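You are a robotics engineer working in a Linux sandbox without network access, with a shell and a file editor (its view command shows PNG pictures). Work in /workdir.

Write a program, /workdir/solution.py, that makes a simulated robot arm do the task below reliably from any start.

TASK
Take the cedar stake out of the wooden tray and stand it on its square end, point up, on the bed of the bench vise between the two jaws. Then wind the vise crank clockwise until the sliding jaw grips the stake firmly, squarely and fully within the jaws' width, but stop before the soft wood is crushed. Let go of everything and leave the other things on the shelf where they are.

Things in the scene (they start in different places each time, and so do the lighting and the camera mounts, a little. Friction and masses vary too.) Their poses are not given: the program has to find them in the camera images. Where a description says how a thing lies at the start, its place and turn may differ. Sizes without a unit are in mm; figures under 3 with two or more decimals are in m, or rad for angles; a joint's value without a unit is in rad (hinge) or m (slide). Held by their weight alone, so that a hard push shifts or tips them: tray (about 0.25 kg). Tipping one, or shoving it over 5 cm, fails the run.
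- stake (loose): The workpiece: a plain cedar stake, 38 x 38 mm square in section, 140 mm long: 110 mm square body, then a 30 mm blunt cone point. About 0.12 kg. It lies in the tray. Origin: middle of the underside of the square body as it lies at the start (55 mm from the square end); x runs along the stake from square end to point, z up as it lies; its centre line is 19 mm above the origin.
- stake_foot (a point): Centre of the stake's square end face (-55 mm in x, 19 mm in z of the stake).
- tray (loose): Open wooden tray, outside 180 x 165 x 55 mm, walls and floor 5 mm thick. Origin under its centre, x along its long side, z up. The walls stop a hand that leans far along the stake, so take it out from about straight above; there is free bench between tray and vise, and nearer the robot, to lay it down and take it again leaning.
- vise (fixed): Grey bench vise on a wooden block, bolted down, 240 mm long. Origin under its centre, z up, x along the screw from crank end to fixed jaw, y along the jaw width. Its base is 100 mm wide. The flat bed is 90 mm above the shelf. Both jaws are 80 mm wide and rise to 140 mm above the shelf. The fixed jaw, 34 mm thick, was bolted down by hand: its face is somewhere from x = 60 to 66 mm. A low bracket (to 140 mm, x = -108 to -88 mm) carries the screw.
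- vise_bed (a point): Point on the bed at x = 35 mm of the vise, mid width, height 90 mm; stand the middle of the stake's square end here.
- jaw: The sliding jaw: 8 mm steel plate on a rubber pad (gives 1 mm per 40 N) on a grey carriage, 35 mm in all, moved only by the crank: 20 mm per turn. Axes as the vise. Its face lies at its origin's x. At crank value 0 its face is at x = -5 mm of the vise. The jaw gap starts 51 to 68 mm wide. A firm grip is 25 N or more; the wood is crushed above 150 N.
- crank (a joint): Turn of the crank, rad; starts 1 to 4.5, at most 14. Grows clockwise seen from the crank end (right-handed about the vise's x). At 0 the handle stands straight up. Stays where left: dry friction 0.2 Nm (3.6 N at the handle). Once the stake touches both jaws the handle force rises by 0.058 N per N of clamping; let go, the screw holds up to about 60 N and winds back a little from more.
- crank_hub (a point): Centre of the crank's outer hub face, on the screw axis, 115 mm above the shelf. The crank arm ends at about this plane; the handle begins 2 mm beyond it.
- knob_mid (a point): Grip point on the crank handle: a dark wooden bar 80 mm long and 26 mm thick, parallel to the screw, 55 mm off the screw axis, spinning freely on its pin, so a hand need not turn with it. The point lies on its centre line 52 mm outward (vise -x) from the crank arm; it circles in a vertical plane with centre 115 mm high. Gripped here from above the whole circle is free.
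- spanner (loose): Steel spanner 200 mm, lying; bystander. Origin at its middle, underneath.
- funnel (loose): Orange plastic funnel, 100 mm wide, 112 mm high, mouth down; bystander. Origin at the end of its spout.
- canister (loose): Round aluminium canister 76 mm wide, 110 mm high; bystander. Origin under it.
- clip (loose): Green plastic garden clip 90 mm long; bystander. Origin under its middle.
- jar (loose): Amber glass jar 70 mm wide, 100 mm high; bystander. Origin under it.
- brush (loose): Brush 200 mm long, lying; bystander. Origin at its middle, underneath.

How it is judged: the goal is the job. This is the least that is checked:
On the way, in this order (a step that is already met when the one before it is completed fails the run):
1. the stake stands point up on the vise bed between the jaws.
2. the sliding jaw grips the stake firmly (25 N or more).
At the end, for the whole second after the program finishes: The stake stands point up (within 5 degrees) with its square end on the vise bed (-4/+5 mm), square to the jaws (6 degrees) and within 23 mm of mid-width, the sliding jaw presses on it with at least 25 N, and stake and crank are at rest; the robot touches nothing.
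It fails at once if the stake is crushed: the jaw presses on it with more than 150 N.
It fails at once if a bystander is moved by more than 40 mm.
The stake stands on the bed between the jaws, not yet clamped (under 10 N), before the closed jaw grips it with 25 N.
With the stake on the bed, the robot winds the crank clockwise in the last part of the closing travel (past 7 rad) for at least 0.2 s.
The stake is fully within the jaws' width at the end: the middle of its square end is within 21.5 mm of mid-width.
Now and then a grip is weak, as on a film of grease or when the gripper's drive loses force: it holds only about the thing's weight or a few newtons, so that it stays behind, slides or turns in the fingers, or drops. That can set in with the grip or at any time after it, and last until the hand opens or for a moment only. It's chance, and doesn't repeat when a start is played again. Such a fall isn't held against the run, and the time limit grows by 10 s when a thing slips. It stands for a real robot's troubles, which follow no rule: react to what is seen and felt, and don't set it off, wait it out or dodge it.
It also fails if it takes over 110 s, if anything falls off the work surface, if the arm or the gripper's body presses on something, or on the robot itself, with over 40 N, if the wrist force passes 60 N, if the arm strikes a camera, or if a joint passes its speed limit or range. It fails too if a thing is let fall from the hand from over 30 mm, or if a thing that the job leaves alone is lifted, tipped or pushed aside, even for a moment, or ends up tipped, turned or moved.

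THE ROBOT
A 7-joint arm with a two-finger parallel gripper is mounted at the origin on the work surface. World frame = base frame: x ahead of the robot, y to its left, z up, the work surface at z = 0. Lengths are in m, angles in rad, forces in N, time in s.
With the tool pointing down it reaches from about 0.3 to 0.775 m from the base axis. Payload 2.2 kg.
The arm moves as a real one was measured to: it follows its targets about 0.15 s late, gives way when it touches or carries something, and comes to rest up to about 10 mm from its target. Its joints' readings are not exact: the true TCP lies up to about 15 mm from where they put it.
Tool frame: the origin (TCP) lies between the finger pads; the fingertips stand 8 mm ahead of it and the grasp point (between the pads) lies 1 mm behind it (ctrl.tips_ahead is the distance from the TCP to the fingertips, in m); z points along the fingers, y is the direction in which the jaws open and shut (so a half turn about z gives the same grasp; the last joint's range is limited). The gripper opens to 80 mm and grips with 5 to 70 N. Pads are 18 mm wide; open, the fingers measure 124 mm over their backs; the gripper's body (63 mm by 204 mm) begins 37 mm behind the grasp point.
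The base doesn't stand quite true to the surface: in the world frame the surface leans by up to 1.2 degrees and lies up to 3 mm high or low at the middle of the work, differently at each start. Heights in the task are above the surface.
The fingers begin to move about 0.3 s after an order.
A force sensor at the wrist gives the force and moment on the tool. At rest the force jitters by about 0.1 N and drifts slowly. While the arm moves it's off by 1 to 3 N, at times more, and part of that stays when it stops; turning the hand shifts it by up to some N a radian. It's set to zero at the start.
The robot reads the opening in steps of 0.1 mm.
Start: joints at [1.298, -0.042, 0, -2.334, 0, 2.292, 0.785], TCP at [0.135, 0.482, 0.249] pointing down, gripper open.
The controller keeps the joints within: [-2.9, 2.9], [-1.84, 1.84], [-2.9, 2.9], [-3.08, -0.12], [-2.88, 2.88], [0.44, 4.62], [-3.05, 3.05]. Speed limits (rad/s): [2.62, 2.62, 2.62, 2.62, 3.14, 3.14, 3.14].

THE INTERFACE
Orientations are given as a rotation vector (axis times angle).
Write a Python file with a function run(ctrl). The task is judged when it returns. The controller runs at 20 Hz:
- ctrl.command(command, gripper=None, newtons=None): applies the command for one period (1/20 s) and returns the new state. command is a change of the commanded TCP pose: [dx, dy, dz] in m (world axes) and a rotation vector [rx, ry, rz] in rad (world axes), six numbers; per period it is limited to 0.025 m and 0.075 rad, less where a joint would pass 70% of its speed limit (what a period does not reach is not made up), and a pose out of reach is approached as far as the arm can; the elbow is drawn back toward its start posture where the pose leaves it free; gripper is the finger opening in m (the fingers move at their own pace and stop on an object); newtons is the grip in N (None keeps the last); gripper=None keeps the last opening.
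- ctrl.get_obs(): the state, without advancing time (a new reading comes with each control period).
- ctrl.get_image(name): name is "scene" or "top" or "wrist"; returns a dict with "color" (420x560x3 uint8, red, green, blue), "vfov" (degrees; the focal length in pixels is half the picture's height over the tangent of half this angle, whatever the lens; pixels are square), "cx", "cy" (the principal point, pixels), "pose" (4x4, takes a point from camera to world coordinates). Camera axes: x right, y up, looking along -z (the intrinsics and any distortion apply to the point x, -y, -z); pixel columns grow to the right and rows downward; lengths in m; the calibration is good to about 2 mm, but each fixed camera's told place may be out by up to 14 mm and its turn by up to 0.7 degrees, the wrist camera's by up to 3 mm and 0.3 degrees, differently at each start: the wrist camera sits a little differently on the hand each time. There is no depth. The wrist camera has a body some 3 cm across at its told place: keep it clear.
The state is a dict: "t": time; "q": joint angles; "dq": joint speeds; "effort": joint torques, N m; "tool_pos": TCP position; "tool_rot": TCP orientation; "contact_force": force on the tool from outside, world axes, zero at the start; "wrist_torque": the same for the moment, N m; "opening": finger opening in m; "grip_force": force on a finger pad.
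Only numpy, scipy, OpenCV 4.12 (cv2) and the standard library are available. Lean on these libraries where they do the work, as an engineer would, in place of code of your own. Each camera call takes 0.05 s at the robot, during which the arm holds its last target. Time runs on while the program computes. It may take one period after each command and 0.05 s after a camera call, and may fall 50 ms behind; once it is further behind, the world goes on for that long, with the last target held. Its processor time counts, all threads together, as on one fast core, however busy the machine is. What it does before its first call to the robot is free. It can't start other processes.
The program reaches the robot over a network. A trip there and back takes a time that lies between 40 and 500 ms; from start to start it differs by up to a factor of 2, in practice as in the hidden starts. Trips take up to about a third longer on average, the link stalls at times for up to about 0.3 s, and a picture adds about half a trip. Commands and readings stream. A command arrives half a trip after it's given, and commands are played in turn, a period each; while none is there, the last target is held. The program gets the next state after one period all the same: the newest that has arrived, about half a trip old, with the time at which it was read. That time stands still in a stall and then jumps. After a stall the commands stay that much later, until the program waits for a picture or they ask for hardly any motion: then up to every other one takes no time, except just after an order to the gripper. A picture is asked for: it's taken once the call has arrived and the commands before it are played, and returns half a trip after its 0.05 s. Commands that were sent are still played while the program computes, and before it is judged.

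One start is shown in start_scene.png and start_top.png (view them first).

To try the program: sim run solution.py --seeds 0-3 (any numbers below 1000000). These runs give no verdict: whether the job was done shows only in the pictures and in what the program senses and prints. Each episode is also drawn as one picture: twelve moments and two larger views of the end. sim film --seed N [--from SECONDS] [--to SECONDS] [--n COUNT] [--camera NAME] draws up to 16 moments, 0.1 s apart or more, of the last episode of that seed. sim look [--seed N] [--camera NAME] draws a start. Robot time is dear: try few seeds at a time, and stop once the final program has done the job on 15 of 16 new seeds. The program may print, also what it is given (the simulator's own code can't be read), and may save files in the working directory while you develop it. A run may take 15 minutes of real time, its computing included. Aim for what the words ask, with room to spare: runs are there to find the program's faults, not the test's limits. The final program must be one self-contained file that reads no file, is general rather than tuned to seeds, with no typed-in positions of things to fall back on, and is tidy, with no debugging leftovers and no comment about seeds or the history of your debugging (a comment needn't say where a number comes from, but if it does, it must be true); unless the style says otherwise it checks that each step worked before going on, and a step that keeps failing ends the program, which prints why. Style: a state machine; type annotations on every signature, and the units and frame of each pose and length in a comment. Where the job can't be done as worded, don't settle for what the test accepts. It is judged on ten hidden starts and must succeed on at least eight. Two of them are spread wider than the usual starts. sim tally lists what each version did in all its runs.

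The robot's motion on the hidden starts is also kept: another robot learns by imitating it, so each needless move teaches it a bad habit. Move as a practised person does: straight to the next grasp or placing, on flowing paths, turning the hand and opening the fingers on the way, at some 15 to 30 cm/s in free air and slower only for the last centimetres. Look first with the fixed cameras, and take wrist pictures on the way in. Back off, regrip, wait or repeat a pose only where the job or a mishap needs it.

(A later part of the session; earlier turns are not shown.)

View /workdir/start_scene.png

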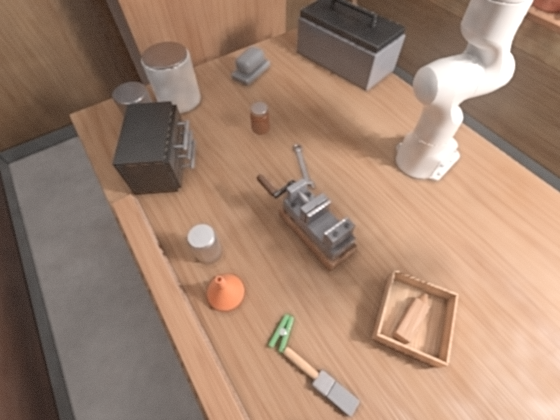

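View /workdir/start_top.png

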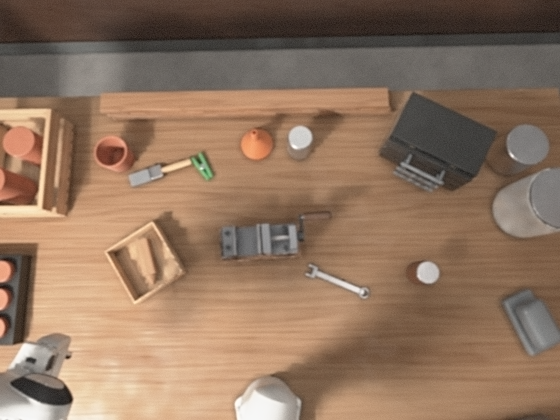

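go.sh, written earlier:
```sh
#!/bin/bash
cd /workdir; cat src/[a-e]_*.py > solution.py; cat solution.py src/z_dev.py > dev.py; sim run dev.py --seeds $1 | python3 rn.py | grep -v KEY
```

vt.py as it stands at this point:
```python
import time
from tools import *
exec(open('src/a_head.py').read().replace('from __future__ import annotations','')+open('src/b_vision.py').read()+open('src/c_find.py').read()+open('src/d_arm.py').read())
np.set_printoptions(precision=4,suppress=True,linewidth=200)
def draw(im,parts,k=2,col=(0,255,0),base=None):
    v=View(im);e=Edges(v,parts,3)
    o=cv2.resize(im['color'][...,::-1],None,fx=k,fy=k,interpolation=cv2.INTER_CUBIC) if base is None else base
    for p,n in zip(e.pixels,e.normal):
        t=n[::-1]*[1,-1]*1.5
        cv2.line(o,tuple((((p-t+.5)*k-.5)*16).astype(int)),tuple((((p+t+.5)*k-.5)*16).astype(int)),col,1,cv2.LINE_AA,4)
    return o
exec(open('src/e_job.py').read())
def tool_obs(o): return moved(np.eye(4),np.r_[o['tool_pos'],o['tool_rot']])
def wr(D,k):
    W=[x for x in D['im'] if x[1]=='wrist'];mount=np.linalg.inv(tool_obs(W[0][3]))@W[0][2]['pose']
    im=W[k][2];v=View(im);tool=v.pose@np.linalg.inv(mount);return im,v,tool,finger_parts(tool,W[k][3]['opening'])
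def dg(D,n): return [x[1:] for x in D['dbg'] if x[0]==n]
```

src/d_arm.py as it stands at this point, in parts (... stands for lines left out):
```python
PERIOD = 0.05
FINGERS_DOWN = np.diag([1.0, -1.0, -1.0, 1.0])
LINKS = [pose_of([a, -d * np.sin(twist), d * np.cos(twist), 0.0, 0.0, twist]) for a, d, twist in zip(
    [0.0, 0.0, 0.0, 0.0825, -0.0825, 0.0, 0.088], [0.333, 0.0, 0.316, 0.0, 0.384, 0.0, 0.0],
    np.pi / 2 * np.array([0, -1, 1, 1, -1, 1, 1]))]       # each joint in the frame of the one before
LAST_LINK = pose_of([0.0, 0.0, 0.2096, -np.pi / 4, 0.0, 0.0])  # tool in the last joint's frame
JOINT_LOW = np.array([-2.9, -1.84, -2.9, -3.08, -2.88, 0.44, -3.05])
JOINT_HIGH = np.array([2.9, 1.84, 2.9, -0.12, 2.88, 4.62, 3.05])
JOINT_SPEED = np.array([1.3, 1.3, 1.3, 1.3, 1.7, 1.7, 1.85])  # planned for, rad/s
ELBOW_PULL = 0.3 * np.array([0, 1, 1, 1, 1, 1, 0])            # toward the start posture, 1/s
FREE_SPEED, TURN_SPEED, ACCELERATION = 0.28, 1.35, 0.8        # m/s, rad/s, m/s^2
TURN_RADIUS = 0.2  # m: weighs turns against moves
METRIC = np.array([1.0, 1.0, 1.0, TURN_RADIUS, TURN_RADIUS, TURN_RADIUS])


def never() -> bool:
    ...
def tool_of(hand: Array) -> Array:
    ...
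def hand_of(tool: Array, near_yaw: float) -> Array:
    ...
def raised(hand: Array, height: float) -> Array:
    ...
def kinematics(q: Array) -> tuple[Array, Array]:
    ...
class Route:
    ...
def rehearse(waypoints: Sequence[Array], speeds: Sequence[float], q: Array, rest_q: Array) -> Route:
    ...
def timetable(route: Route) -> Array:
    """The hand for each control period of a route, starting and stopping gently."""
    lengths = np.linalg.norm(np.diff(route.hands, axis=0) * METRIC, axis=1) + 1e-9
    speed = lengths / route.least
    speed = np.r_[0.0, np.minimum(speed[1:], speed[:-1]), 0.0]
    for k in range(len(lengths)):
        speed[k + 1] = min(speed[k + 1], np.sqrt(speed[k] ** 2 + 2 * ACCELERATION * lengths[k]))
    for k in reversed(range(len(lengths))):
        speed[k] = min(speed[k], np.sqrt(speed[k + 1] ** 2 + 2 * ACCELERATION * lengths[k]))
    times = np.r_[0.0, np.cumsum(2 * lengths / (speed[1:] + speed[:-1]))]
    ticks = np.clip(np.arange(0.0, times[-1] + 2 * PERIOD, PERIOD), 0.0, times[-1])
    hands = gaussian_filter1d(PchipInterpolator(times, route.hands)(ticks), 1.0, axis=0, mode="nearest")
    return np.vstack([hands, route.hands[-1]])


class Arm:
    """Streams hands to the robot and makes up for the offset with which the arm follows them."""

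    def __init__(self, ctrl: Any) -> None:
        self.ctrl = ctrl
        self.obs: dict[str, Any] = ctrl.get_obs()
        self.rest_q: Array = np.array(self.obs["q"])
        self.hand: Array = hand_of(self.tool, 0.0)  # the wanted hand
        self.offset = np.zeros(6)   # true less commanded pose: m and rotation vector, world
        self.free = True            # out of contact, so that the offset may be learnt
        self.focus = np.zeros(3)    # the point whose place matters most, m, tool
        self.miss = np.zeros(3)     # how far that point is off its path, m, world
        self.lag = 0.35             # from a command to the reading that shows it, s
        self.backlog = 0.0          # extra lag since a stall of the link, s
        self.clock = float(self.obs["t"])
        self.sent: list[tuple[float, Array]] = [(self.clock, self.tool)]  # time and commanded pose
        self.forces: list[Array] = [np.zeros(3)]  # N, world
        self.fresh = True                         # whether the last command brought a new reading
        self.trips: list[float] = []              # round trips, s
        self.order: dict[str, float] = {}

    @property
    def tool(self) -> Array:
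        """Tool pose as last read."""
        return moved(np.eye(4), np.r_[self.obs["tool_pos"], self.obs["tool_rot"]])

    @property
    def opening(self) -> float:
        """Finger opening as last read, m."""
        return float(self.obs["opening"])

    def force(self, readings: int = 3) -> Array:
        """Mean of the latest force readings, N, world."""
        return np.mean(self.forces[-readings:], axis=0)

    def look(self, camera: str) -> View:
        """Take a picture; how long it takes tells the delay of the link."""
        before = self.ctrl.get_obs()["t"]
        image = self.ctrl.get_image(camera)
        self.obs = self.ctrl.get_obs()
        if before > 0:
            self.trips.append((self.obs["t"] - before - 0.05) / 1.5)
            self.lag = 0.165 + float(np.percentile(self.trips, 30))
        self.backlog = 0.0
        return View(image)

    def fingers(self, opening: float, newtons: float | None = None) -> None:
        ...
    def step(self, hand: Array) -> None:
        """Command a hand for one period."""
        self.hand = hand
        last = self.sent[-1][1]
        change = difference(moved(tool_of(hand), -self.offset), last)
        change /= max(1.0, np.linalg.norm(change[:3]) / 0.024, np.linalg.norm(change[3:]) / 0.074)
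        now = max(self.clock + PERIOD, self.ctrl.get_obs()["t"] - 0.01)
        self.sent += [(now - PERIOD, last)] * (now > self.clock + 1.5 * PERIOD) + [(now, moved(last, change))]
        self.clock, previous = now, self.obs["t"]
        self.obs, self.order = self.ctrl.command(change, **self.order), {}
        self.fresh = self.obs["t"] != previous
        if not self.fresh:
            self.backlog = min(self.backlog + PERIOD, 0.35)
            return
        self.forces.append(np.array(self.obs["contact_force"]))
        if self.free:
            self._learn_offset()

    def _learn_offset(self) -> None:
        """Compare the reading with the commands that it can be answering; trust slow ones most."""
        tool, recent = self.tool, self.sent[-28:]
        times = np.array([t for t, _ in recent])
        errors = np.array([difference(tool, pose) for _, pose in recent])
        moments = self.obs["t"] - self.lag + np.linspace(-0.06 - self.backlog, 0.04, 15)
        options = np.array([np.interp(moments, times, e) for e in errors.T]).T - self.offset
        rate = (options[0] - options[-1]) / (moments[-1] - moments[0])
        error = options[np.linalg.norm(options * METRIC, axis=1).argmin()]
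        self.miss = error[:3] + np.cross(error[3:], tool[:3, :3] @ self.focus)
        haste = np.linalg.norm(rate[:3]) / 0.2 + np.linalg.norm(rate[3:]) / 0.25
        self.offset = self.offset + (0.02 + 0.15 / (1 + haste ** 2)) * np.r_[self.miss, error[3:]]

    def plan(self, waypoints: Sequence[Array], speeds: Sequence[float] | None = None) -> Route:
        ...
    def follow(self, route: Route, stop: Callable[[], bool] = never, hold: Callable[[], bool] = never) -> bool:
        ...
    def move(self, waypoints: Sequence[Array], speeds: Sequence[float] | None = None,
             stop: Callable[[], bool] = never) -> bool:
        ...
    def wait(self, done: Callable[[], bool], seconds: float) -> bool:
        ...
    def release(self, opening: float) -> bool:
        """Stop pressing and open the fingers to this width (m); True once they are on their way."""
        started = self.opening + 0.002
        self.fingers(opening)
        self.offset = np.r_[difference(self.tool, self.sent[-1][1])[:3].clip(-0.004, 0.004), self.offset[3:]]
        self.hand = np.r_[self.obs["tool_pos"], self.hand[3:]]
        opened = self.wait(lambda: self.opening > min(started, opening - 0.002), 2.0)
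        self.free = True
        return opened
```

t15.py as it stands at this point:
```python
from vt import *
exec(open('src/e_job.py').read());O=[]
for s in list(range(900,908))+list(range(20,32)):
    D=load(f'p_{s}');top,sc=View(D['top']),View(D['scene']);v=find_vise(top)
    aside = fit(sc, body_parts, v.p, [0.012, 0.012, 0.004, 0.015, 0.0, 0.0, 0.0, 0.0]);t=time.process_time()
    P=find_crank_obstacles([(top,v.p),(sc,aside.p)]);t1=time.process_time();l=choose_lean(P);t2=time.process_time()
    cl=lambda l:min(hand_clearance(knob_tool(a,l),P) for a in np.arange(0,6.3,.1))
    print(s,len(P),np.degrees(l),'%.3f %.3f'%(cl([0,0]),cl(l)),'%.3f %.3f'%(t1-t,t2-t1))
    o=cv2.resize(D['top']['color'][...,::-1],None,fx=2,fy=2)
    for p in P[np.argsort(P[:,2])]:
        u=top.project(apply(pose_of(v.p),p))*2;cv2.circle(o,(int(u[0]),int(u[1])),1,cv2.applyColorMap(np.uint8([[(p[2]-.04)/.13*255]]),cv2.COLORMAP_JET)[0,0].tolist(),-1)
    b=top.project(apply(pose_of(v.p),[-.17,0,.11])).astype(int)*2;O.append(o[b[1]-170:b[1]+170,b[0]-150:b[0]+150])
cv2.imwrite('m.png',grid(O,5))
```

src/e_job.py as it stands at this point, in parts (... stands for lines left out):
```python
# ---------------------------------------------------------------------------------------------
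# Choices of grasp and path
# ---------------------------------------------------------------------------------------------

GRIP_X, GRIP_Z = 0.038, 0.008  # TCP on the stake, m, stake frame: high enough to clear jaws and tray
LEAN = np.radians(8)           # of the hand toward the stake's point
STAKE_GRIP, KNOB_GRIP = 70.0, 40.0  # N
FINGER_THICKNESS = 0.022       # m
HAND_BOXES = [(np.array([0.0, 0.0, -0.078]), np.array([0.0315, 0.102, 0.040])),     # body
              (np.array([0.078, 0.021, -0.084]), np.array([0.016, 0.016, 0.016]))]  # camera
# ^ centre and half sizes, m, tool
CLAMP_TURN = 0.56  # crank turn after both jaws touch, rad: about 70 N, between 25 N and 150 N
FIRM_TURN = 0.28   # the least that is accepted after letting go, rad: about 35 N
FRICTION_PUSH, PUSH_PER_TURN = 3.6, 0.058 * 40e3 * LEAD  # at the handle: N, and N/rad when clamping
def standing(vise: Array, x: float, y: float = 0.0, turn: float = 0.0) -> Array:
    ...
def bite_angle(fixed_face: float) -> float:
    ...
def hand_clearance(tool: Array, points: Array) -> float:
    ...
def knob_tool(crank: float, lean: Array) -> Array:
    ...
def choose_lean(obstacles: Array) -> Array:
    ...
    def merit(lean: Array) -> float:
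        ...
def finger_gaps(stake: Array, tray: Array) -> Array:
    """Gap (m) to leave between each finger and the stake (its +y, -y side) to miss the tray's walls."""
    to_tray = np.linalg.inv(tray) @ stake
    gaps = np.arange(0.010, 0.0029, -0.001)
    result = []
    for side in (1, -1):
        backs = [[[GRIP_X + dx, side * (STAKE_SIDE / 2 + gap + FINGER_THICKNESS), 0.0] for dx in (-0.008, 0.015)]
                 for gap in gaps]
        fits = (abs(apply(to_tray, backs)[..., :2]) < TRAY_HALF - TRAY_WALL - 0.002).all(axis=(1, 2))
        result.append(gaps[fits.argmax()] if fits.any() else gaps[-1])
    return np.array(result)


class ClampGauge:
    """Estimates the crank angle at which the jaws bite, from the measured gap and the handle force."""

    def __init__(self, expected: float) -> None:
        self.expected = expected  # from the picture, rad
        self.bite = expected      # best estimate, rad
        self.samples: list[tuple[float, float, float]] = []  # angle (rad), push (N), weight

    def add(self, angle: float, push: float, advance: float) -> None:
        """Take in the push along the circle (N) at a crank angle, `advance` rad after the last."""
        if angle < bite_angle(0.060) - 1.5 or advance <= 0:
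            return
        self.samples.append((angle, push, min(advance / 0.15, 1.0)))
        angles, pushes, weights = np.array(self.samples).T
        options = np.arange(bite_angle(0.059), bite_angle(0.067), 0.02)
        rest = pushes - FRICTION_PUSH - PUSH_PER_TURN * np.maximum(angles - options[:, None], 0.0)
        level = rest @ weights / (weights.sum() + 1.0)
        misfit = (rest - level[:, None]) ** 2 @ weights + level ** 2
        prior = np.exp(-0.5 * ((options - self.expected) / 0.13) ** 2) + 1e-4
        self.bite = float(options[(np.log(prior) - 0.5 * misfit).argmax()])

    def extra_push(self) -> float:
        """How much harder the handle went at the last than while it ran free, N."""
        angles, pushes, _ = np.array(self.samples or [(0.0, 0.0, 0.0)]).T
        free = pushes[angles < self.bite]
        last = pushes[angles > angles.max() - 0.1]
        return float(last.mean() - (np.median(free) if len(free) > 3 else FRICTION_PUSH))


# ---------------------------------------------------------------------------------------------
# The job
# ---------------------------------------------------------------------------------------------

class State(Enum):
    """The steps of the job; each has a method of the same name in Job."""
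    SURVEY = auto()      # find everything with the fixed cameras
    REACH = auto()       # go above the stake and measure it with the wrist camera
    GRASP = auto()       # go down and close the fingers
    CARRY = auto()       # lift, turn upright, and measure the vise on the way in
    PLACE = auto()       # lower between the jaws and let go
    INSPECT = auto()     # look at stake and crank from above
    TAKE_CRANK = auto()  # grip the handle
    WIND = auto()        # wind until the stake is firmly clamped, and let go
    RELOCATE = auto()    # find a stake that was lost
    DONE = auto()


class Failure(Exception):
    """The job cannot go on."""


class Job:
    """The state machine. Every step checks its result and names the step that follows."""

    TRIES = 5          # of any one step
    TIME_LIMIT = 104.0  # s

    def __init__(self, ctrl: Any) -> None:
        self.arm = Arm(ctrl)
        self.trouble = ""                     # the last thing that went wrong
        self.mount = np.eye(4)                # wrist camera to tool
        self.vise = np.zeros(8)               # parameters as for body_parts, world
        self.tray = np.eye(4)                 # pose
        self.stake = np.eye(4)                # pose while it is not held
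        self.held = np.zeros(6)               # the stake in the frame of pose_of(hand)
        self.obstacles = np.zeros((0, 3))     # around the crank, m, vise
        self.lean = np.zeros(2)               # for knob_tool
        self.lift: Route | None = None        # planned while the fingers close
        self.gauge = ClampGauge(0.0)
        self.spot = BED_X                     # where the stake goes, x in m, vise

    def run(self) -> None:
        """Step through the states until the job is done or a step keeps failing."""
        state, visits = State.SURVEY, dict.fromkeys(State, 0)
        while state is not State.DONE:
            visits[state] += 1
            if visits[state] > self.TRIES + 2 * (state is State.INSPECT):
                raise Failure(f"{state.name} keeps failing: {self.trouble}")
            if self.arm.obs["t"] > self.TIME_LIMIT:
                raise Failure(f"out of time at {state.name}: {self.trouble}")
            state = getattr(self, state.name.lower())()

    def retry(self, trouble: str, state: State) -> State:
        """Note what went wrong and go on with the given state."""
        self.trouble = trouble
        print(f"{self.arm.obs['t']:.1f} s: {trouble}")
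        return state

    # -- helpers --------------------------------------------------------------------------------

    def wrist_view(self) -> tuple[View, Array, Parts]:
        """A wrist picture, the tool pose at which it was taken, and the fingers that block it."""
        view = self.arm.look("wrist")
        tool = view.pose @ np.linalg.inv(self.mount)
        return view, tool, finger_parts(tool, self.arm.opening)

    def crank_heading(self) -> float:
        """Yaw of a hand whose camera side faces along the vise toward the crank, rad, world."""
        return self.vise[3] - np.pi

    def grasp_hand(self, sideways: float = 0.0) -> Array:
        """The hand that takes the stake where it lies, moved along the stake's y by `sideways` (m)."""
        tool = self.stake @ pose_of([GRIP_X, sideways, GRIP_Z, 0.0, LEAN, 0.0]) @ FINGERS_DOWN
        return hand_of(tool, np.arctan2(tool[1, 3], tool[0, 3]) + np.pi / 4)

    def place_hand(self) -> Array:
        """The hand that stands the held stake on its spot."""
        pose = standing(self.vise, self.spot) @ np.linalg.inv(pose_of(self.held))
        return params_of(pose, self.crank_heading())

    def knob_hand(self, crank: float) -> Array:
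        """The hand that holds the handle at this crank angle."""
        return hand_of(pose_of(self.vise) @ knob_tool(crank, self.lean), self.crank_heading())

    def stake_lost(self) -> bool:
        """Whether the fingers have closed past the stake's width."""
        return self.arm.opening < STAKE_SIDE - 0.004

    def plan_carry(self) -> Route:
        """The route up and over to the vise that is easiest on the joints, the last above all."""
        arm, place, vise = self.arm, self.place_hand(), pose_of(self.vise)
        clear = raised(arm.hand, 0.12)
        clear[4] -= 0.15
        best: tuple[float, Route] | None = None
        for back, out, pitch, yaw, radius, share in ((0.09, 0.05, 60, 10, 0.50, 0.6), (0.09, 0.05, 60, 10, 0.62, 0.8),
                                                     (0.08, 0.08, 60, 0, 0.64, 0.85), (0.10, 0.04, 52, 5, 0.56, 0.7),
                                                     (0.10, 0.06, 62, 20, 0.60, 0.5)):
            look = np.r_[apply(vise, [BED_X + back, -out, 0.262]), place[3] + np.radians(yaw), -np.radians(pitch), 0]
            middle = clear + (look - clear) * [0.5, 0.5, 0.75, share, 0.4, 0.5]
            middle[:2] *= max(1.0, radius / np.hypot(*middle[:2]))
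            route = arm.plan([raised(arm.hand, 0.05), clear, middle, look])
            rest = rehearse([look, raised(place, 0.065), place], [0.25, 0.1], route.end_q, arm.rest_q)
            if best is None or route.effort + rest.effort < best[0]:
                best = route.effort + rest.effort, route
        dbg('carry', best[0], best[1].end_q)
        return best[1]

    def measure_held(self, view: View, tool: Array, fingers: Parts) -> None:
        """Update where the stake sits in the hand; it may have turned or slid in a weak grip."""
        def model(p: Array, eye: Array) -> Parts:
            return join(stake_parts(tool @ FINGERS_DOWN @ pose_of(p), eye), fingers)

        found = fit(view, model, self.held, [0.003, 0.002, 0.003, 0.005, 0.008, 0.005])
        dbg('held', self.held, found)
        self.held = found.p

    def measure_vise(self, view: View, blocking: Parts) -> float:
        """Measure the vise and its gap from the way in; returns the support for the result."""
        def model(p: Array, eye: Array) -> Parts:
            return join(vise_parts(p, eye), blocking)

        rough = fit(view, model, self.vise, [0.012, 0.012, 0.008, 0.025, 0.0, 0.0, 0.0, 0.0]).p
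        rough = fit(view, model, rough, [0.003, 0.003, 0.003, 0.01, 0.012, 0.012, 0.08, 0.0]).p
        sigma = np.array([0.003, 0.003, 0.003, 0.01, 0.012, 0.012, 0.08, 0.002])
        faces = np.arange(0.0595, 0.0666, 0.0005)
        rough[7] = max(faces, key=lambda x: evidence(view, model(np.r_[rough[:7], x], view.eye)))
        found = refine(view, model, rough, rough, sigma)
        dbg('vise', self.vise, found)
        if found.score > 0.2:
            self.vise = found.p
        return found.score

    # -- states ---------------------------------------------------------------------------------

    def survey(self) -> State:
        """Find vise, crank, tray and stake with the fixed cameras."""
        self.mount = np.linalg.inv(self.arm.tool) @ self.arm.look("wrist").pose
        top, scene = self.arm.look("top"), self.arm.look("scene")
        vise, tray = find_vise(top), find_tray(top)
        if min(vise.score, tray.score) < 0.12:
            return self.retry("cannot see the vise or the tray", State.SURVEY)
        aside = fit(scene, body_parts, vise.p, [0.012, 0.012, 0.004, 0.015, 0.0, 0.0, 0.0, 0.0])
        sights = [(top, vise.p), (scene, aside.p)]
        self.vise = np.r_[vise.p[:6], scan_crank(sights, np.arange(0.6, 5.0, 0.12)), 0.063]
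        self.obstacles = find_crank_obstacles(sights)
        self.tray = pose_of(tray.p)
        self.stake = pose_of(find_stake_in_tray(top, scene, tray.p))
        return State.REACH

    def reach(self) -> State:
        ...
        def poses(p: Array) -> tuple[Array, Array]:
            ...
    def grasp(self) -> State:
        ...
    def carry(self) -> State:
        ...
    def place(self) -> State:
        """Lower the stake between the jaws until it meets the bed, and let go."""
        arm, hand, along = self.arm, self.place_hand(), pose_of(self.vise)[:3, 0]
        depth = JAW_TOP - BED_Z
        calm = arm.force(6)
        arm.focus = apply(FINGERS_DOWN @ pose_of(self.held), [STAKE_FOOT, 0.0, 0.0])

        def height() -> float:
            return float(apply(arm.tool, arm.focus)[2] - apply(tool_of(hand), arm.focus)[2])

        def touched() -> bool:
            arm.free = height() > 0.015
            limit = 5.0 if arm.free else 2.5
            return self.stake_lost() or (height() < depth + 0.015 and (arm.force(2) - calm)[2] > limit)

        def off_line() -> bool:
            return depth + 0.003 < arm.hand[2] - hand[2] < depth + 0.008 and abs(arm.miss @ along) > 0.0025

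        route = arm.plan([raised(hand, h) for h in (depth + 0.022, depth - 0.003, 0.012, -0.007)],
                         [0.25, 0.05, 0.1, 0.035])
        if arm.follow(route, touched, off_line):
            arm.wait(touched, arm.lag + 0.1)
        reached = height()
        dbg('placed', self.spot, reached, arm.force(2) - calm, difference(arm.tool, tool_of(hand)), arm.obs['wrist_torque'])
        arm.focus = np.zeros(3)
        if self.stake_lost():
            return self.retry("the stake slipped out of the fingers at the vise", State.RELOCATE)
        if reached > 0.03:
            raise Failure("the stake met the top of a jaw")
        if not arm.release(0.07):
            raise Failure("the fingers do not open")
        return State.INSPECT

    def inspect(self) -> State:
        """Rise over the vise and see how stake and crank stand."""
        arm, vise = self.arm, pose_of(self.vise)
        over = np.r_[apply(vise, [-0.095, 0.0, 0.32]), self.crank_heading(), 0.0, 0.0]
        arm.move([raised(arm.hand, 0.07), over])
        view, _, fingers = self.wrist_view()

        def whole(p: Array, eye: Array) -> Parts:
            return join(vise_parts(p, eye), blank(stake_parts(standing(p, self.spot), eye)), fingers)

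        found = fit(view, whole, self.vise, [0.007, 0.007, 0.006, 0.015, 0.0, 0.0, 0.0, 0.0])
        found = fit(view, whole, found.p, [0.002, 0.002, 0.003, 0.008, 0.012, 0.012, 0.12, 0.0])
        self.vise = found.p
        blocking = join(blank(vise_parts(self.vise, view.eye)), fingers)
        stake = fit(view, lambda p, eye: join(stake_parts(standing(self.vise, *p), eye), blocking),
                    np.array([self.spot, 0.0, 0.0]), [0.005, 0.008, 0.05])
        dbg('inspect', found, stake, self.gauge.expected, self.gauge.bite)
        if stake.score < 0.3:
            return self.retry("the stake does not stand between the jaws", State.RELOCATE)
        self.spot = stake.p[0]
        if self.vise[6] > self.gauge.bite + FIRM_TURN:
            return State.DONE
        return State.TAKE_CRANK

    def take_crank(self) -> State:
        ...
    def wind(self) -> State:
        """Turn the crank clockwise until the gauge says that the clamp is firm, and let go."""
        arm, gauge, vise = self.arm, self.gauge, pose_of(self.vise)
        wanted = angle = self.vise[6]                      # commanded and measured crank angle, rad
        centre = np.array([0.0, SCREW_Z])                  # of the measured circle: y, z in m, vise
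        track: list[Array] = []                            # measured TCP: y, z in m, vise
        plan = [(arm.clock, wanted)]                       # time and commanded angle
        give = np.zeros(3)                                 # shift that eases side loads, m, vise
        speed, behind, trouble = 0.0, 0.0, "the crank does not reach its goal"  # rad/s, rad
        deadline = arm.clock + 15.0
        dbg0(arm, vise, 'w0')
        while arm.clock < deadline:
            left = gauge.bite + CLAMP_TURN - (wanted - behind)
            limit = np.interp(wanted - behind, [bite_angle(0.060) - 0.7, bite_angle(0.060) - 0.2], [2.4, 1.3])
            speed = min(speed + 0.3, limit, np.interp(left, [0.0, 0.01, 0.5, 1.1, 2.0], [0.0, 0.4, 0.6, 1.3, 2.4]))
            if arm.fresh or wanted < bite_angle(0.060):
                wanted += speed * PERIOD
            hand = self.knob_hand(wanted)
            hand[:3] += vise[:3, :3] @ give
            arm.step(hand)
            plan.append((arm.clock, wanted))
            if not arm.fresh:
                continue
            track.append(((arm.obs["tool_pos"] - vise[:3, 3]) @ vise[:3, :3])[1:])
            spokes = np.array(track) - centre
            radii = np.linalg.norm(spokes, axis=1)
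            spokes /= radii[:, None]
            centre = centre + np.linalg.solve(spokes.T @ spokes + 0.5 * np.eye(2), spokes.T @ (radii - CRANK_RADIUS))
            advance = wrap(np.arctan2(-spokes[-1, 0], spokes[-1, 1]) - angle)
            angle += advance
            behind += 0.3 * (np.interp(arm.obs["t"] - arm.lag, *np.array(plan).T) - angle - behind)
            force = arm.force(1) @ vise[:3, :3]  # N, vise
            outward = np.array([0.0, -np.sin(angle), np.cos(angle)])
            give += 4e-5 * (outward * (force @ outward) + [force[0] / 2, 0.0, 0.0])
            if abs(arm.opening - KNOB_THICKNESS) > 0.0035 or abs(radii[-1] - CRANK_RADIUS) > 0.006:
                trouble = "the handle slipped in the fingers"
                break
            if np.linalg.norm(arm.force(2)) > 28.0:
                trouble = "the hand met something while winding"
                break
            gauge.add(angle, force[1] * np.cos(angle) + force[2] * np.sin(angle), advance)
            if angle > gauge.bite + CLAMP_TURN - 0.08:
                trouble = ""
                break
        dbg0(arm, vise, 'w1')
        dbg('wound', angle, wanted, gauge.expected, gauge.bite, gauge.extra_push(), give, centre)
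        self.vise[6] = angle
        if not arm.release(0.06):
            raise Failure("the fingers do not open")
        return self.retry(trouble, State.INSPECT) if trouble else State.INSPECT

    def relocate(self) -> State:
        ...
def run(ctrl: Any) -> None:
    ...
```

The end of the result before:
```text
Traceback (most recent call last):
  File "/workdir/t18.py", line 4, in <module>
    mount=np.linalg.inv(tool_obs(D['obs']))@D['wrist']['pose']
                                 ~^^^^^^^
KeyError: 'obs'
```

```bash
cd /workdir; sed -i "s/^mount=.*/mount=moved(np.eye(4), np.array([0.0777, 0.0208, -0.0842, 2.0241, 2.0231, 0.3703]))/" t18.py; python3 t18.py
```

```text
1e-06 811.8839231134791 [   0.       -0.        0.0001   -0.        0.0001   -0.        0.       -3.6118   -0.8261    2.8472  -15.8565  -18.9327    3.6105  600.1215 -141.434     3.2055 1568.7598  -16.8099    2.9519]
0.005 29.194291208007513 [  -1.1212    3.3794    2.7963   -4.807    16.485    -5.5249    0.8542   -2.6367    1.4052   -1.4675   -2.9495   -1.0035    0.4101  597.2865 -139.5122    2.9602 1570.9801  -12.8867   -5.8874]
0.01 23.814059577541624 [  -5.0564    3.9008    2.8592   -4.5471   16.8766   -5.5889    1.0265   -2.6292    1.4293   -1.538    -2.8849   -0.8077    0.0689  596.7321 -141.8014    2.8555 1567.0862  -12.9534   -5.787 ]
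0.02 22.10544619222844 [ -17.6711    4.0951    3.0073   -4.5512   17.1398   -5.5421    0.9714   -2.6091    1.4342   -1.5769   -2.8418   -0.548    -0.045   594.9129 -149.2807    2.7878 1554.5975  -12.9234   -5.6747]
[-0.8047 -0.1854 -0.9508  0.6165 -3.5151  9.474 ]
[-0.1104 -0.2163 -0.3024  0.7573  4.1067  1.1311]
[-0.0898 -0.9516  0.0675 -0.2508  7.4291 -1.7512]
[ 0.0686 -1.7715 -0.6568  2.0507 12.2924 -3.6499]
[-0.6315 -1.9411  0.9666  1.3605  2.6926  5.026 ]
[  1.2704  -0.0348   0.04    -3.384    0.0151 -10.0953]
[ 1.0249 -1.6892 -0.237  -2.324  12.0254 -8.881 ]
[-1.1294  0.5619 -0.163  -2.1833 -5.623  12.8483]
22 pred place-look [-6.1788  4.8181 -1.4253  0.8809 -3.7941 15.815 ] [ 1.296   0.2334 -1.1074 -2.2642 -0.9135  1.9929  3.0242] [ 1.5775  1.0633 -1.4483 -2.525  -0.7118  2.4481  3.0379]
  insp-look pred [-7.387  -6.5119 -6.7008 -9.8494  8.9652  5.39  ] seen [-9.7336 -4.2825 -4.9117 -5.2301 -0.1928 12.2923]
24 pred place-look [-4.431   2.5967 -0.7798  2.2301 -1.3877  9.567 ] [ 0.7694  0.482  -0.5861 -1.8479 -0.8489  2.0063  2.8939] [ 0.9998  0.8089 -0.9969 -1.9103 -0.8766  1.9874  3.0337]
25 pred place-look [-4.9739  2.5077 -0.8714  1.8656 -1.3157 12.1177] [ 0.66    0.2037 -0.5791 -2.1997 -1.2241  2.1602  3.0126] [ 1.1467  0.8652 -1.2266 -2.1647 -0.8287  2.1779  3.0332]
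  insp-look pred [ -8.1847  -8.5559  -5.5229 -10.9116  12.6417   3.994 ] seen [ -7.9579  -8.7257  -3.504  -11.786    5.0666   0.5732]
[ 0.3378 -0.277  -1.1665  1.6707 -0.0541  0.0188]
[ 0.0209  0.5991 -0.6857  1.6802 -0.0663  0.021 ]
[ 0.4714  0.6598 -0.6716  1.6849 -0.048   0.0259]
[ 0.4616  0.7183 -1.192   1.6821 -0.0459  0.0173]
[ 0.7135  0.3275 -0.9948  1.6791 -0.0575  0.0125]
[ 1.5012 -0.1789 -1.1377  1.6795 -0.0555  0.0395]
[ 1.0108 -0.0985 -1.134   1.6666 -0.0556  0.0445]
[-1.7572  3.0986  8.6231 -0.4427  0.0479 -0.5095]
```

```bash
cd /workdir; python3 - <<'E'
s=open('src/d_arm.py').read()
s=s.replace('''JOINT_SPEED =''','''JOINT_ERROR = np.array([0.0, 0.0034, 0.0028, -0.0048, 0.0165, -0.0055, 0.0009])  # true less read, rad
JOINT_SPEED =''')
s=s.replace('''        self.obs: dict[str, Any] = ctrl.get_obs()
''','''        self.obs: dict[str, Any] = {}
        self.read = np.eye(4)       # tool pose as the robot tells it
        self.bend = np.zeros(6)     # what JOINT_ERROR adds to that: m and rotation vector, world
        self.tool = np.eye(4)       # tool pose with that correction
        self._take(ctrl.get_obs())
''').replace("[(self.clock, self.tool)]","[(self.clock, self.read)]")
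a=s.index("    @property\n    def tool");b=s.index("    @property\n    def opening")
s=s[:a]+'''    def _take(self, obs: dict[str, Any]) -> None:
        """Take in a reading."""
        self.obs = obs
        self.read = moved(np.eye(4), np.r_[obs["tool_pos"], obs["tool_rot"]])
        self.bend = kinematics(np.array(obs["q"]))[1] @ JOINT_ERROR
        self.tool = moved(self.read, self.bend)

'''+s[b:]
s=s.replace('''        self.forces: list[Array] = [np.zeros(3)]  # N, world''','''        self.loads: list[Array] = [np.zeros(6)]   # force (N) and moment (N m), world''')
s=s.replace('''        return np.mean(self.forces[-readings:], axis=0)
''','''        return np.mean(self.loads[-readings:], axis=0)[:3]
''').replace('self.forces.append(np.array(self.obs["contact_force"]))','self.loads.append(np.r_[self.obs["contact_force"], self.obs["wrist_torque"]])')
s=s.replace('''        self.obs = self.ctrl.get_obs()
        if before''','''        self._take(self.ctrl.get_obs())
        if before''').replace('''        return View(image)
''','''        if camera == "wrist":
            self.mount = np.linalg.inv(self.read) @ image["pose"] if self.mount is None else self.mount
            tool = moved(image["pose"] @ np.linalg.inv(self.mount), self.bend)
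            image = {**image, "pose": tool @ self.mount}
        return View(image)
''').replace("        self.order: dict","        self.mount: Array | None = None           # wrist camera to tool, from a picture at rest\n        self.order: dict")
s=s.replace("moved(tool_of(hand), -self.offset)","moved(tool_of(hand), -self.offset - self.bend)").replace("        self.obs, self.order = self.ctrl.command(change, **self.order), {}\n","        self._take(self.ctrl.command(change, **self.order))\n        self.order = {}\n")
s=s.replace("tool, recent = self.tool,","tool, recent = self.read,").replace("difference(self.tool, self.sent[-1][1])","difference(self.read, self.sent[-1][1])").replace('np.r_[self.obs["tool_pos"], self.hand[3:]]','np.r_[self.tool[:3, 3], self.hand[3:]]').replace("# true less commanded pose","# read less commanded pose")
open('src/d_arm.py','w').write(s)
s=open('src/e_job.py').read()
s=s.replace("        self.mount = np.eye(4)                # wrist camera to tool\n","").replace("np.linalg.inv(self.mount)","np.linalg.inv(self.arm.mount)").replace('''self.mount = np.linalg.inv(self.arm.tool) @ self.arm.look("wrist").pose''','''self.arm.look("wrist")  # while the arm stands still, to learn how the camera sits''')
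s=s.replace('(arm.obs["tool_pos"] - vise[:3, 3])','(arm.tool[:3, 3] - vise[:3, 3])')
s=s.replace('''            raise Failure("the stake met the top of a jaw")
''','''            self.step_off_jaw(foot)
            return self.retry("the stake met the top of a jaw", State.PLACE)
''').replace("        arm.focus = apply(FINGERS_DOWN @ pose_of(self.held), [STAKE_FOOT, 0.0, 0.0])","        arm.focus = foot = apply(FINGERS_DOWN @ pose_of(self.held), [STAKE_FOOT, 0.0, 0.0])")
s=s.replace('''    # -- states''','''    def step_off_jaw(self, foot: Array) -> None:
        """Lift the stake off a jaw and aim away from it; the moment about the foot (m, tool) tells which."""
        arm, vise = self.arm, pose_of(self.vise)
        before = np.median(arm.loads[-9:-3], axis=0)
        arm.free = False
        arm.wait(never, arm.lag)
        load = np.mean(arm.loads[-3:], axis=0) - before
        moment = load[3:] - np.cross(arm.tool[:3, :3] @ (foot - SENSOR), load[:3])
        dbg('jaw', load, -moment @ vise[:3, 1] / load[2])
        self.vise[:3] += 0.005 * np.sign(moment @ vise[:3, 1]) * vise[:3, 0]
        arm.move([np.r_[arm.tool[:3, 3] + [0.0, 0.0, 0.015], arm.hand[3:]]])
        arm.wait(never, arm.lag)
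        arm.free = True

    # -- states''')
s=s.replace("FINGER_THICKNESS =","SENSOR = np.array([0.0, 0.0, -0.21])  # point about which the wrist moment is told, m, tool\nFINGER_THICKNESS =")
s=s.replace('''        stake = fit(view, lambda p, eye: join(stake_parts(standing(self.vise, *p), eye), blocking),
                    np.array([self.spot, 0.0, 0.0]), [0.005, 0.008, 0.05])
''','''
        def upright(p: Array, eye: Array) -> Parts:
            return join(stake_parts(standing(self.vise, *p), eye), blocking)

        places = np.linspace(JAW_AT_ZERO + LEAD * self.vise[6] + STAKE_SIDE / 2, self.vise[7] - STAKE_SIDE / 2, 12)
        _, y, turn = fit(view, upright, np.array([places.mean(), 0.0, 0.0]), [0.002, 0.009, 0.03]).p
        best = max((np.array([x, y, turn]) for x in places), key=lambda p: evidence(view, upright(p, view.eye)))
        stake = fit(view, upright, best, [0.001, 0.002, 0.04])
''')
s=s.replace("[0.003, 0.002, 0.003, 0.005, 0.008, 0.005])","[0.003, 0.002, 0.004, 0.005, 0.008, 0.005])")
open('src/e_job.py','w').write(s)
E
./go.sh 0-7 | cut -c1-220
```

```text
seed 0: ran (28.87 s, 0.78 s of it while the program computed)
  peaks (forces smoothed over 0.04 s; joint_speed as a share of its limit): {'wrist_N': 23.7, 'joint_speed': 0.46}
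  printed:
    3.9 stake [ 0.4945  0.4687  0.024  -0.1047  0.      0.    ] [ 0.4841  0.4643  0.0366 -0.0315  0.      0.    ] s=0.28 [ 0.4998  0.4567  0.0125  0.0529 -0.0033  0.0125] s=0.36 0.3484
    3.9 gaps [0.01 0.01]
    5.3 carry 4.1049 [ 0.7482  0.6714 -0.799  -1.7059 -0.6494  2.0079  2.7813]
    6.0 gripped [0.0013 0.0012 0.0007 0.     0.0016 0.001 ] [ 0.7965 -0.5978 -0.0712]
    9.4 q [ 0.6464  0.5927 -0.6606 -1.7171 -0.7422  1.9894  2.8354] 0.0376 70.0006
    9.4 held [-0.0377 -0.     -0.0141 -0.     -0.1413  0.    ] [-0.0371 -0.0022 -0.013   0.0003 -0.1454  0.0004] s=0.27
    9.4 vise [ 0.5779 -0.2045  0.      1.36    0.      0.      3.96    0.063 ] [ 0.5746 -0.2019  0.0036  1.3763 -0.0035 -0.0087  3.986   0.0598] s=0.39
    11.3 placed 0.0338 0.0468 [0.3786 3.2558 6.5068] [-0.0017 -0.0004  0.0465 -0.03    0.0072 -0.0121] [-1.026   0.2606 -0.0157]
    11.7 jaw [-2.0247  6.0467 25.0943 -5.2939  1.5666 -0.7308] -0.0188
    12.8 s: the stake met the top of a jaw
    14.8 placed 0.0338 0.0002 [-1.2367  0.3002  4.0057] [-0.0026 -0.0012  0.0002  0.0144  0.0121  0.0055] [ 0.8458 -0.1613 -0.1417]
    17.8 inspect [ 0.5735 -0.201   0.0049  1.3727 -0.0118 -0.0041  3.9832  0.0598] s=0.36 [ 0.0309 -0.0004 -0.0114] s=0.67 8.4329 8.4329
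    20.6 knob [24. 16.] [-0.2352 -1.5639 -0.0179]
    24.5 wound 9.031 9.45 8.4329 8.5481 3.5375 [0.0006 0.0042 0.0065] [-0.0024  0.1147]
    27.4 inspect [ 0.5739 -0.2011  0.0042  1.3725 -0.0142 -0.0056  9.0981  0.0598] s=0.36 [ 0.0408 -0.0009 -0.015 ] s=0.65 8.4329 8.5481
    Done: the stake stands clamped in the vise.
seed 1: ran (24.74 s, 0.75 s of it while the program computed)
  peaks (forces smoothed over 0.04 s; joint_speed as a share of its limit): {'wrist_N': 11.97, 'joint_speed': 0.46}
  printed:
    3.3 stake [ 0.4629  0.4008  0.024  -0.2094  0.      0.    ] [ 0.4726  0.3915  0.0283 -0.2534  0.      0.    ] s=0.49 [ 0.4888  0.397   0.0033  2.8815 -0.0112  0.0045] s=0.32 0.3714
    3.3 gaps [0.01 0.01]
    4.6 carry 3.2679 [ 1.0473  0.5688 -0.6979 -1.7835 -0.7801  2.0081  2.8468]
    5.2 gripped [ 0.0014  0.0021  0.0009  0.006   0.0062 -0.0051] [-0.7789  0.0606  0.1402]
    7.7 q [ 0.9309  0.5123 -0.5568 -1.7888 -0.8516  1.993   2.8837] 0.0377 69.5232
    7.7 held [-0.0371 -0.     -0.0145  0.     -0.1471 -0.    ] [-0.0374  0.0014 -0.0131  0.0027 -0.1481 -0.0012] s=0.22
    7.7 vise [0.6049 0.0045 0.     1.7512 0.     0.     2.16   0.063 ] [ 0.6144 -0.0088  0.002   1.7488  0.      0.0168  2.1825  0.0643] s=0.39
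    10.4 placed 0.035 -0.0004 [0.4665 0.6293 2.5329] [-0.     -0.0002 -0.0005 -0.0091 -0.006  -0.0035] [ 1.2719  0.1445 -0.0879]
    13.0 inspect [ 0.6139 -0.0094  0.002   1.7463 -0.006   0.0157  2.1312  0.0643] s=0.37 [ 0.021   0.002  -0.0428] s=0.51 9.8242 9.8242
    15.6 knob [0. 0.] [-4.0944  1.0062  0.1216]
    20.9 wound 10.3556 10.6811 9.8242 9.8681 3.632 [ 0.0015  0.0049 -0.0023] [0.0004 0.1104]
    23.3 inspect [ 0.6141 -0.0092  0.0006  1.7405 -0.0099  0.0141 10.4181  0.0643] s=0.33 [ 0.0462  0.0018 -0.0094] s=0.70 9.8242 9.8681
    Done: the stake stands clamped in the vise.
seed 2: ran (26.97 s, 0.78 s of it while the program computed)
  peaks (forces smoothed over 0.04 s; joint_speed as a share of its limit): {'wrist_N': 14.11, 'joint_speed': 0.57}
  printed:
    3.6 stake [0.4651 0.3728 0.024  0.3142 0.     0.    ] [0.4513 0.3623 0.031  0.2974 0.     0.    ] s=0.41 [0.4699 0.357  0.0073 2.6898 0.002  0.0021] s=0.34 0.3642
    3.6 gaps [0.01 0.01]
    5.0 carry 5.1852 [ 0.9243  0.3524 -0.8917 -2.1082 -0.808   1.9262  3.008 ]
    5.6 gripped [ 0.0005  0.0012 -0.0004  0.0061  0.0036 -0.0032] [-0.4839 -0.0764  0.2839]
    9.4 q [ 0.9115  0.3736 -0.8773 -2.0731 -0.7925  1.888   3.0119] 0.0376 69.9678
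    9.4 held [-0.0374 -0.     -0.013   0.     -0.1413 -0.    ] [-0.0369 -0.0014 -0.0111  0.0003 -0.1439  0.0014] s=0.33
    9.4 vise [ 0.4289 -0.2113  0.      1.4046  0.      0.      2.52    0.063 ] [ 0.4227 -0.2119 -0.0035  1.4046 -0.0018 -0.0151  2.5501  0.0638] s=0.35
    12.4 placed 0.035 0.0018 [0.3649 1.8392 2.915 ] [-0.     -0.0011  0.0017 -0.0161 -0.0026  0.0019] [ 1.3086 -0.1619 -0.078 ]
    15.2 inspect [ 0.4196 -0.2083 -0.0034  1.4007 -0.0138  0.0021  2.5136  0.0638] s=0.35 [ 0.0213  0.0003 -0.016 ] s=0.58 9.6905 9.6905
    18.0 knob [0. 0.] [-0.5396  0.2211  0.1349]
    22.9 wound 10.1822 10.541 9.6905 9.6881 3.4618 [0.0004 0.0034 0.0017] [-0.0035  0.1116]
    25.5 inspect [ 0.4204 -0.2077 -0.0034  1.402  -0.0172  0.0018 10.2816  0.0638] s=0.33 [ 0.0458 -0.0027 -0.0309] s=0.74 9.6905 9.6881
    Done: the stake stands clamped in the vise.
seed 3: ran (25.2 s, 0.76 s of it while the program computed)
  peaks (forces smoothed over 0.04 s; joint_speed as a share of its limit): {'wrist_N': 14.39, 'joint_speed': 0.59}
  printed:
    3.7 stake [0.539  0.2454 0.024  0.     0.     0.    ] [ 0.5452  0.2543  0.0267 -0.0059  0.      0.    ] s=0.41 [ 0.565   0.2383  0.0029  2.9972  0.0188 -0.0116] s=0.33 0.3522
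    3.7 gaps [0.01 0.01]
    5.0 carry 4.56 [ 0.8559  0.1254 -0.5628 -2.2203 -0.9017  1.9347  3.0402]
    5.6 gripped [ 0.0021  0.0013 -0.      0.0041  0.0029 -0.0008] [ 0.0619 -0.2878 -0.3402]
    8.3 q [ 0.9815  0.1085 -0.6961 -2.2301 -0.8731  1.975   3.0224] 0.0376 69.8244
    8.3 held [-0.0385 -0.     -0.0135  0.     -0.1425 -0.    ] [-0.037  -0.0014 -0.0109  0.0005 -0.1431 -0.0018] s=0.40
    8.3 vise [ 0.4776 -0.1196  0.      1.6031  0.      0.      2.52    0.063 ] [ 0.4816 -0.1098 -0.001   1.6032  0.0037 -0.0273  2.5271  0.0634] s=0.40
    11.2 placed 0.035 0.0016 [-0.2206  2.2431  3.5196] [-0.0014 -0.0013  0.0015 -0.014  -0.0046  0.002 ] [ 1.056   0.0664 -0.1079]
    13.9 inspect [ 0.4787 -0.1095 -0.0027  1.5994 -0.0058 -0.0215  2.5052  0.0634] s=0.36 [ 0.0314 -0.0009  0.0038] s=0.65 9.5354 9.5354
    16.6 knob [0. 0.] [-0.3447 -0.2722 -0.2863]
    21.5 wound 9.9899 10.2888 9.5354 9.4881 3.9872 [0.0003 0.004  0.0021] [-0.0023  0.1128]
    23.7 inspect [ 0.4796 -0.1082 -0.0031  1.5996 -0.0109 -0.0205 10.068   0.0634] s=0.34 [ 0.044  -0.0005 -0.019 ] s=0.67 9.5354 9.4881
    Done: the stake stands clamped in the vise.
seed 4: ran (29.21 s, 0.71 s of it while the program computed)
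  peaks (forces smoothed over 0.04 s; joint_speed as a share of its limit): {'wrist_N': 26.86, 'joint_speed': 0.6}
  printed:
    5.0 stake [ 0.5021  0.35    0.024  -1.885   0.      0.    ] [ 0.5103  0.3446  0.0257 -1.9556  0.      0.    ] s=0.41 [ 0.5214  0.3354  0.0017  0.3645  0.012  -0.0004] s=0.30 0.3411
    5.0 gaps [0.01 0.01]
    6.3 carry 9.0374 [ 1.3203  0.4186 -1.1105 -2.1508 -0.6942  1.9493  2.9761]
    7.0 gripped [ 0.0029  0.0013 -0.0017 -0.0034 -0.0033  0.0033] [0.9912 0.4164 0.1967]
    13.1 q [ 1.1958  0.3589 -0.9818 -2.1102 -0.7143  1.8892  3.0155] 0.0376 69.954
    13.1 held [-0.0345 -0.     -0.0112 -0.     -0.1377 -0.    ] [-0.0313 -0.0034 -0.0068  0.0004 -0.1406  0.0014] s=0.21
    13.1 vise [ 0.4363 -0.1254  0.      1.541   0.      0.      4.32    0.063 ] [ 0.4445 -0.1359  0.0051  1.5534  0.0111  0.0005  4.1952  0.0628] s=0.33
    15.5 placed 0.0356 0.0062 [-0.6458  0.9606  3.727 ] [-0.0038  0.0004  0.0062 -0.017  -0.0016  0.0051] [ 0.1528  0.1555 -0.2168]
    18.4 inspect [ 0.4415 -0.1325  0.0021  1.5523 -0.0021  0.0097  4.1898  0.0628] s=0.34 [ 0.0325 -0.0033  0.0445] s=0.33 9.3727 9.3727
    21.1 knob [0. 0.] [-1.7606  1.2583 -0.055 ]
    25.3 wound 9.8438 10.1218 9.3727 9.3481 3.8526 [0.0035 0.0036 0.0044] [-0.0025  0.1136]
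    27.7 inspect [ 0.4425 -0.1313  0.0014  1.5541 -0.0069  0.0112  9.916   0.0628] s=0.33 [ 0.0445 -0.003  -0.0078] s=0.43 9.3727 9.3481
    Done: the stake stands clamped in the vise.
seed 5: ran (25.42 s, 0.76 s of it while the program computed)
  peaks (forces smoothed over 0.04 s; joint_speed as a share of its limit): {'wrist_N': 12.3, 'joint_speed': 0.49}
  printed:
    3.9 stake [0.5538 0.3465 0.024  0.1047 0.     0.    ] [0.5551 0.3458 0.0322 0.0692 0.     0.    ] s=0.44 [0.566  0.356  0.0029 0.1194 0.0043 0.0003] s=0.29 0.3308
    3.9 gaps [0.01 0.01]
    5.2 carry 3.7877 [ 1.025   0.5747 -0.8037 -1.8273 -0.6801  1.9438  2.8693]
    5.9 gripped [ 0.001   0.0006 -0.0011  0.0003 -0.0012  0.    ] [ 0.3791 -0.4169 -0.2399]
    8.7 q [ 0.8807  0.4963 -0.63   -1.8245 -0.7661  1.9058  2.9294] 0.0376 69.716
    8.7 held [-0.0377 -0.     -0.0122 -0.     -0.1384 -0.    ] [-0.0355 -0.002  -0.0055 -0.0015 -0.1382  0.0045] s=0.38
    8.7 vise [ 0.5558 -0.0745  0.      1.5057  0.      0.      1.56    0.063 ] [ 0.558  -0.0757  0.0008  1.5278 -0.0037 -0.005   1.7719  0.0615] s=0.39
    11.3 placed 0.0335 0.0049 [-1.7415  0.6757  3.3638] [-0.001  -0.0013  0.0049 -0.0102 -0.0009 -0.0006] [ 0.2702  0.3059 -0.5092]
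    14.0 inspect [ 0.5563 -0.0735 -0.0009  1.5239 -0.0108 -0.0014  1.7593  0.0615] s=0.33 [ 0.036  -0.0008 -0.0167] s=0.42 8.9422 8.9422
    16.8 knob [0. 0.] [-3.065   0.5285  0.7342]
    21.4 wound 9.316 9.7168 8.9422 8.8281 4.7813 [-0.0021 -0.0027 -0.005 ] [-0.0034  0.1068]
    23.9 inspect [ 0.5567 -0.074  -0.0007  1.5217 -0.0109 -0.0019  9.415   0.0615] s=0.33 [ 0.0422 -0.0035 -0.0046] s=0.53 8.9422 8.8281
    Done: the stake stands clamped in the vise.
seed 6: ran (37.98 s, 0.92 s of it while the program computed)
  peaks (forces smoothed over 0.04 s; joint_speed as a share of its limit): {'wrist_N': 49.35, 'joint_speed': 0.63}
  printed:
    3.9 stake [ 0.4997  0.407   0.024  -2.4086  0.      0.    ] [ 0.4989  0.4144  0.0333 -2.373   0.      0.    ] s=0.42 [ 0.4791  0.4108  0.0091 -0.0236  0.0082  0.0038] s=0.36 0.3772
    3.9 gaps [0.01 0.01]
    5.2 carry 8.3773 [ 1.5527  0.5977 -1.2409 -2.1125 -0.4419  1.9032  2.8944]
    5.8 gripped [ 0.0023  0.0017  0.0002  0.0031 -0.001   0.0007] [-0.7546 -0.878   0.1944]
    11.5 q [ 1.3717  0.4291 -1.0352 -2.0724 -0.5741  1.8175  3.0126] 0.0376 69.922
    11.5 held [-0.0336 -0.     -0.0131 -0.     -0.1424  0.    ] [-0.033  -0.0023 -0.0109 -0.0018 -0.1408  0.0002] s=0.25
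    11.5 vise [ 0.4176 -0.0538  0.      1.5277  0.      0.      0.96    0.063 ] [ 0.4207 -0.0441  0.0115  1.5111 -0.0149  0.0104  1.0013  0.0642] s=0.34
    14.5 placed 0.035 -0.0044 [-0.0886  1.4341  2.7744] [-0.0004 -0.0013 -0.0044 -0.018  -0.006   0.0047] [ 1.3659 -0.0139 -0.0829]
    17.3 inspect [ 0.4158 -0.0488  0.0067  1.5186 -0.0167  0.0183  1.011   0.0642] s=0.32 [ 0.0348 -0.0044  0.054 ] s=0.45 9.8149 9.8149
    19.7 knob [0. 0.] [-0.1602 -0.7933  0.6584]
    22.3 wound 5.3484 6.831 9.8149 9.8149 -3.6 [0.0007 0.0087 0.0042] [-0.0029  0.1157]
    23.0 s: the hand met something while winding
    24.6 inspect [ 0.4172 -0.048   0.0082  1.5197 -0.0123  0.0167  5.4581  0.0642] s=0.28 [ 0.0333 -0.0043  0.0244] s=0.42 9.8149 9.8149
    26.0 s: the hand met something on the way to the handle
    27.6 inspect [ 0.4171 -0.0482  0.0066  1.5213 -0.019   0.0175  5.8137  0.0642] s=0.27 [ 0.0367 -0.0046  0.0283] s=0.44 9.8149 9.8149
    29.9 knob [0. 0.] [-1.6414 -0.8306  0.6431]
    34.1 wound 10.463 10.8039 9.8149 9.9681 2.0164 [-0.0008  0.0011  0.003 ] [-0.0015  0.1158]
    36.5 inspect [ 0.417  -0.0499  0.0077  1.5208 -0.0135  0.0167 10.3803  0.0642] s=0.33 [ 0.0471 -0.0045  0.0194] s=0.44 9.8149 9.9681
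    Done: the stake stands clamped in the vise.
seed 7: ran (26.07 s, 0.71 s of it while the program computed)
  peaks (forces smoothed over 0.04 s; joint_speed as a share of its limit): {'wrist_N': 13.92, 'joint_speed': 0.56}
  printed:
    3.7 stake [ 0.4602  0.3422  0.024  -0.2094  0.      0.    ] [ 0.4684  0.3427  0.0334 -0.1754  0.      0.    ] s=0.34 [ 0.4874  0.3316  0.0099  2.9582  0.0034 -0.0137] s=0.33 0.3587
    3.7 gaps [0.01 0.01]
    5.1 carry 3.8883 [ 0.9313  0.1965 -0.6406 -2.2249 -1.2488  2.1253  3.0395]
    5.8 gripped [ 0.002   0.0033 -0.0011  0.0144  0.009  -0.0078] [-0.4559 -0.3895  0.0427]
    8.4 q [ 1.0688  0.1815 -0.785  -2.2474 -1.2405  2.1736  3.0276] 0.0377 69.1382
    8.4 held [-0.0379 -0.     -0.0126  0.     -0.1508 -0.    ] [-0.037   0.0005 -0.011   0.0024 -0.153   0.0024] s=0.18
    8.4 vise [ 0.5269 -0.1072  0.      1.7114  0.      0.      1.2     0.063 ] [ 0.5312 -0.1029  0.0022  1.705  -0.0077 -0.0179  1.2347  0.0624] s=0.39
    11.1 placed 0.0344 0.0023 [-0.479   0.9805  3.5083] [ 0.0005 -0.0009  0.0022 -0.0201 -0.0069 -0.0021] [ 0.8885  0.126  -0.1316]
    14.1 inspect [ 0.5283 -0.1011  0.0008  1.7097 -0.0162 -0.0082  1.2186  0.0624] s=0.36 [ 0.03    0.0005 -0.0451] s=0.68 9.2441 9.2441
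    16.7 knob [0. 0.] [-3.3214 -0.2209  0.4234]
    22.1 wound 9.7146 10.0488 9.2441 9.2281 4.1652 [-0.0002  0.0043  0.0017] [-0.0011  0.1132]
    24.6 inspect [ 0.5288 -0.1004  0.0001  1.7079 -0.0213 -0.0094  9.7919  0.0624] s=0.34 [ 0.0437  0.0006 -0.0009] s=0.81 9.2441 9.2281
    Done: the stake stands clamped in the vise.
seed 0 drawn, picture: /workdir/pics/film_54_0.png
seed 1 drawn, picture: /workdir/pics/film_54_1.png
seed 2 drawn, picture: /workdir/pics/film_54_2.png
seed 3 drawn, picture: /workdir/pics/film_54_3.png
seed 4 drawn, picture: /workdir/pics/film_54_4.png
seed 5 drawn, picture: /workdir/pics/film_54_5.png
seed 6 drawn, picture: /workdir/pics/film_54_6.png
seed 7 drawn, picture: /workdir/pics/film_54_7.png
8 run
```

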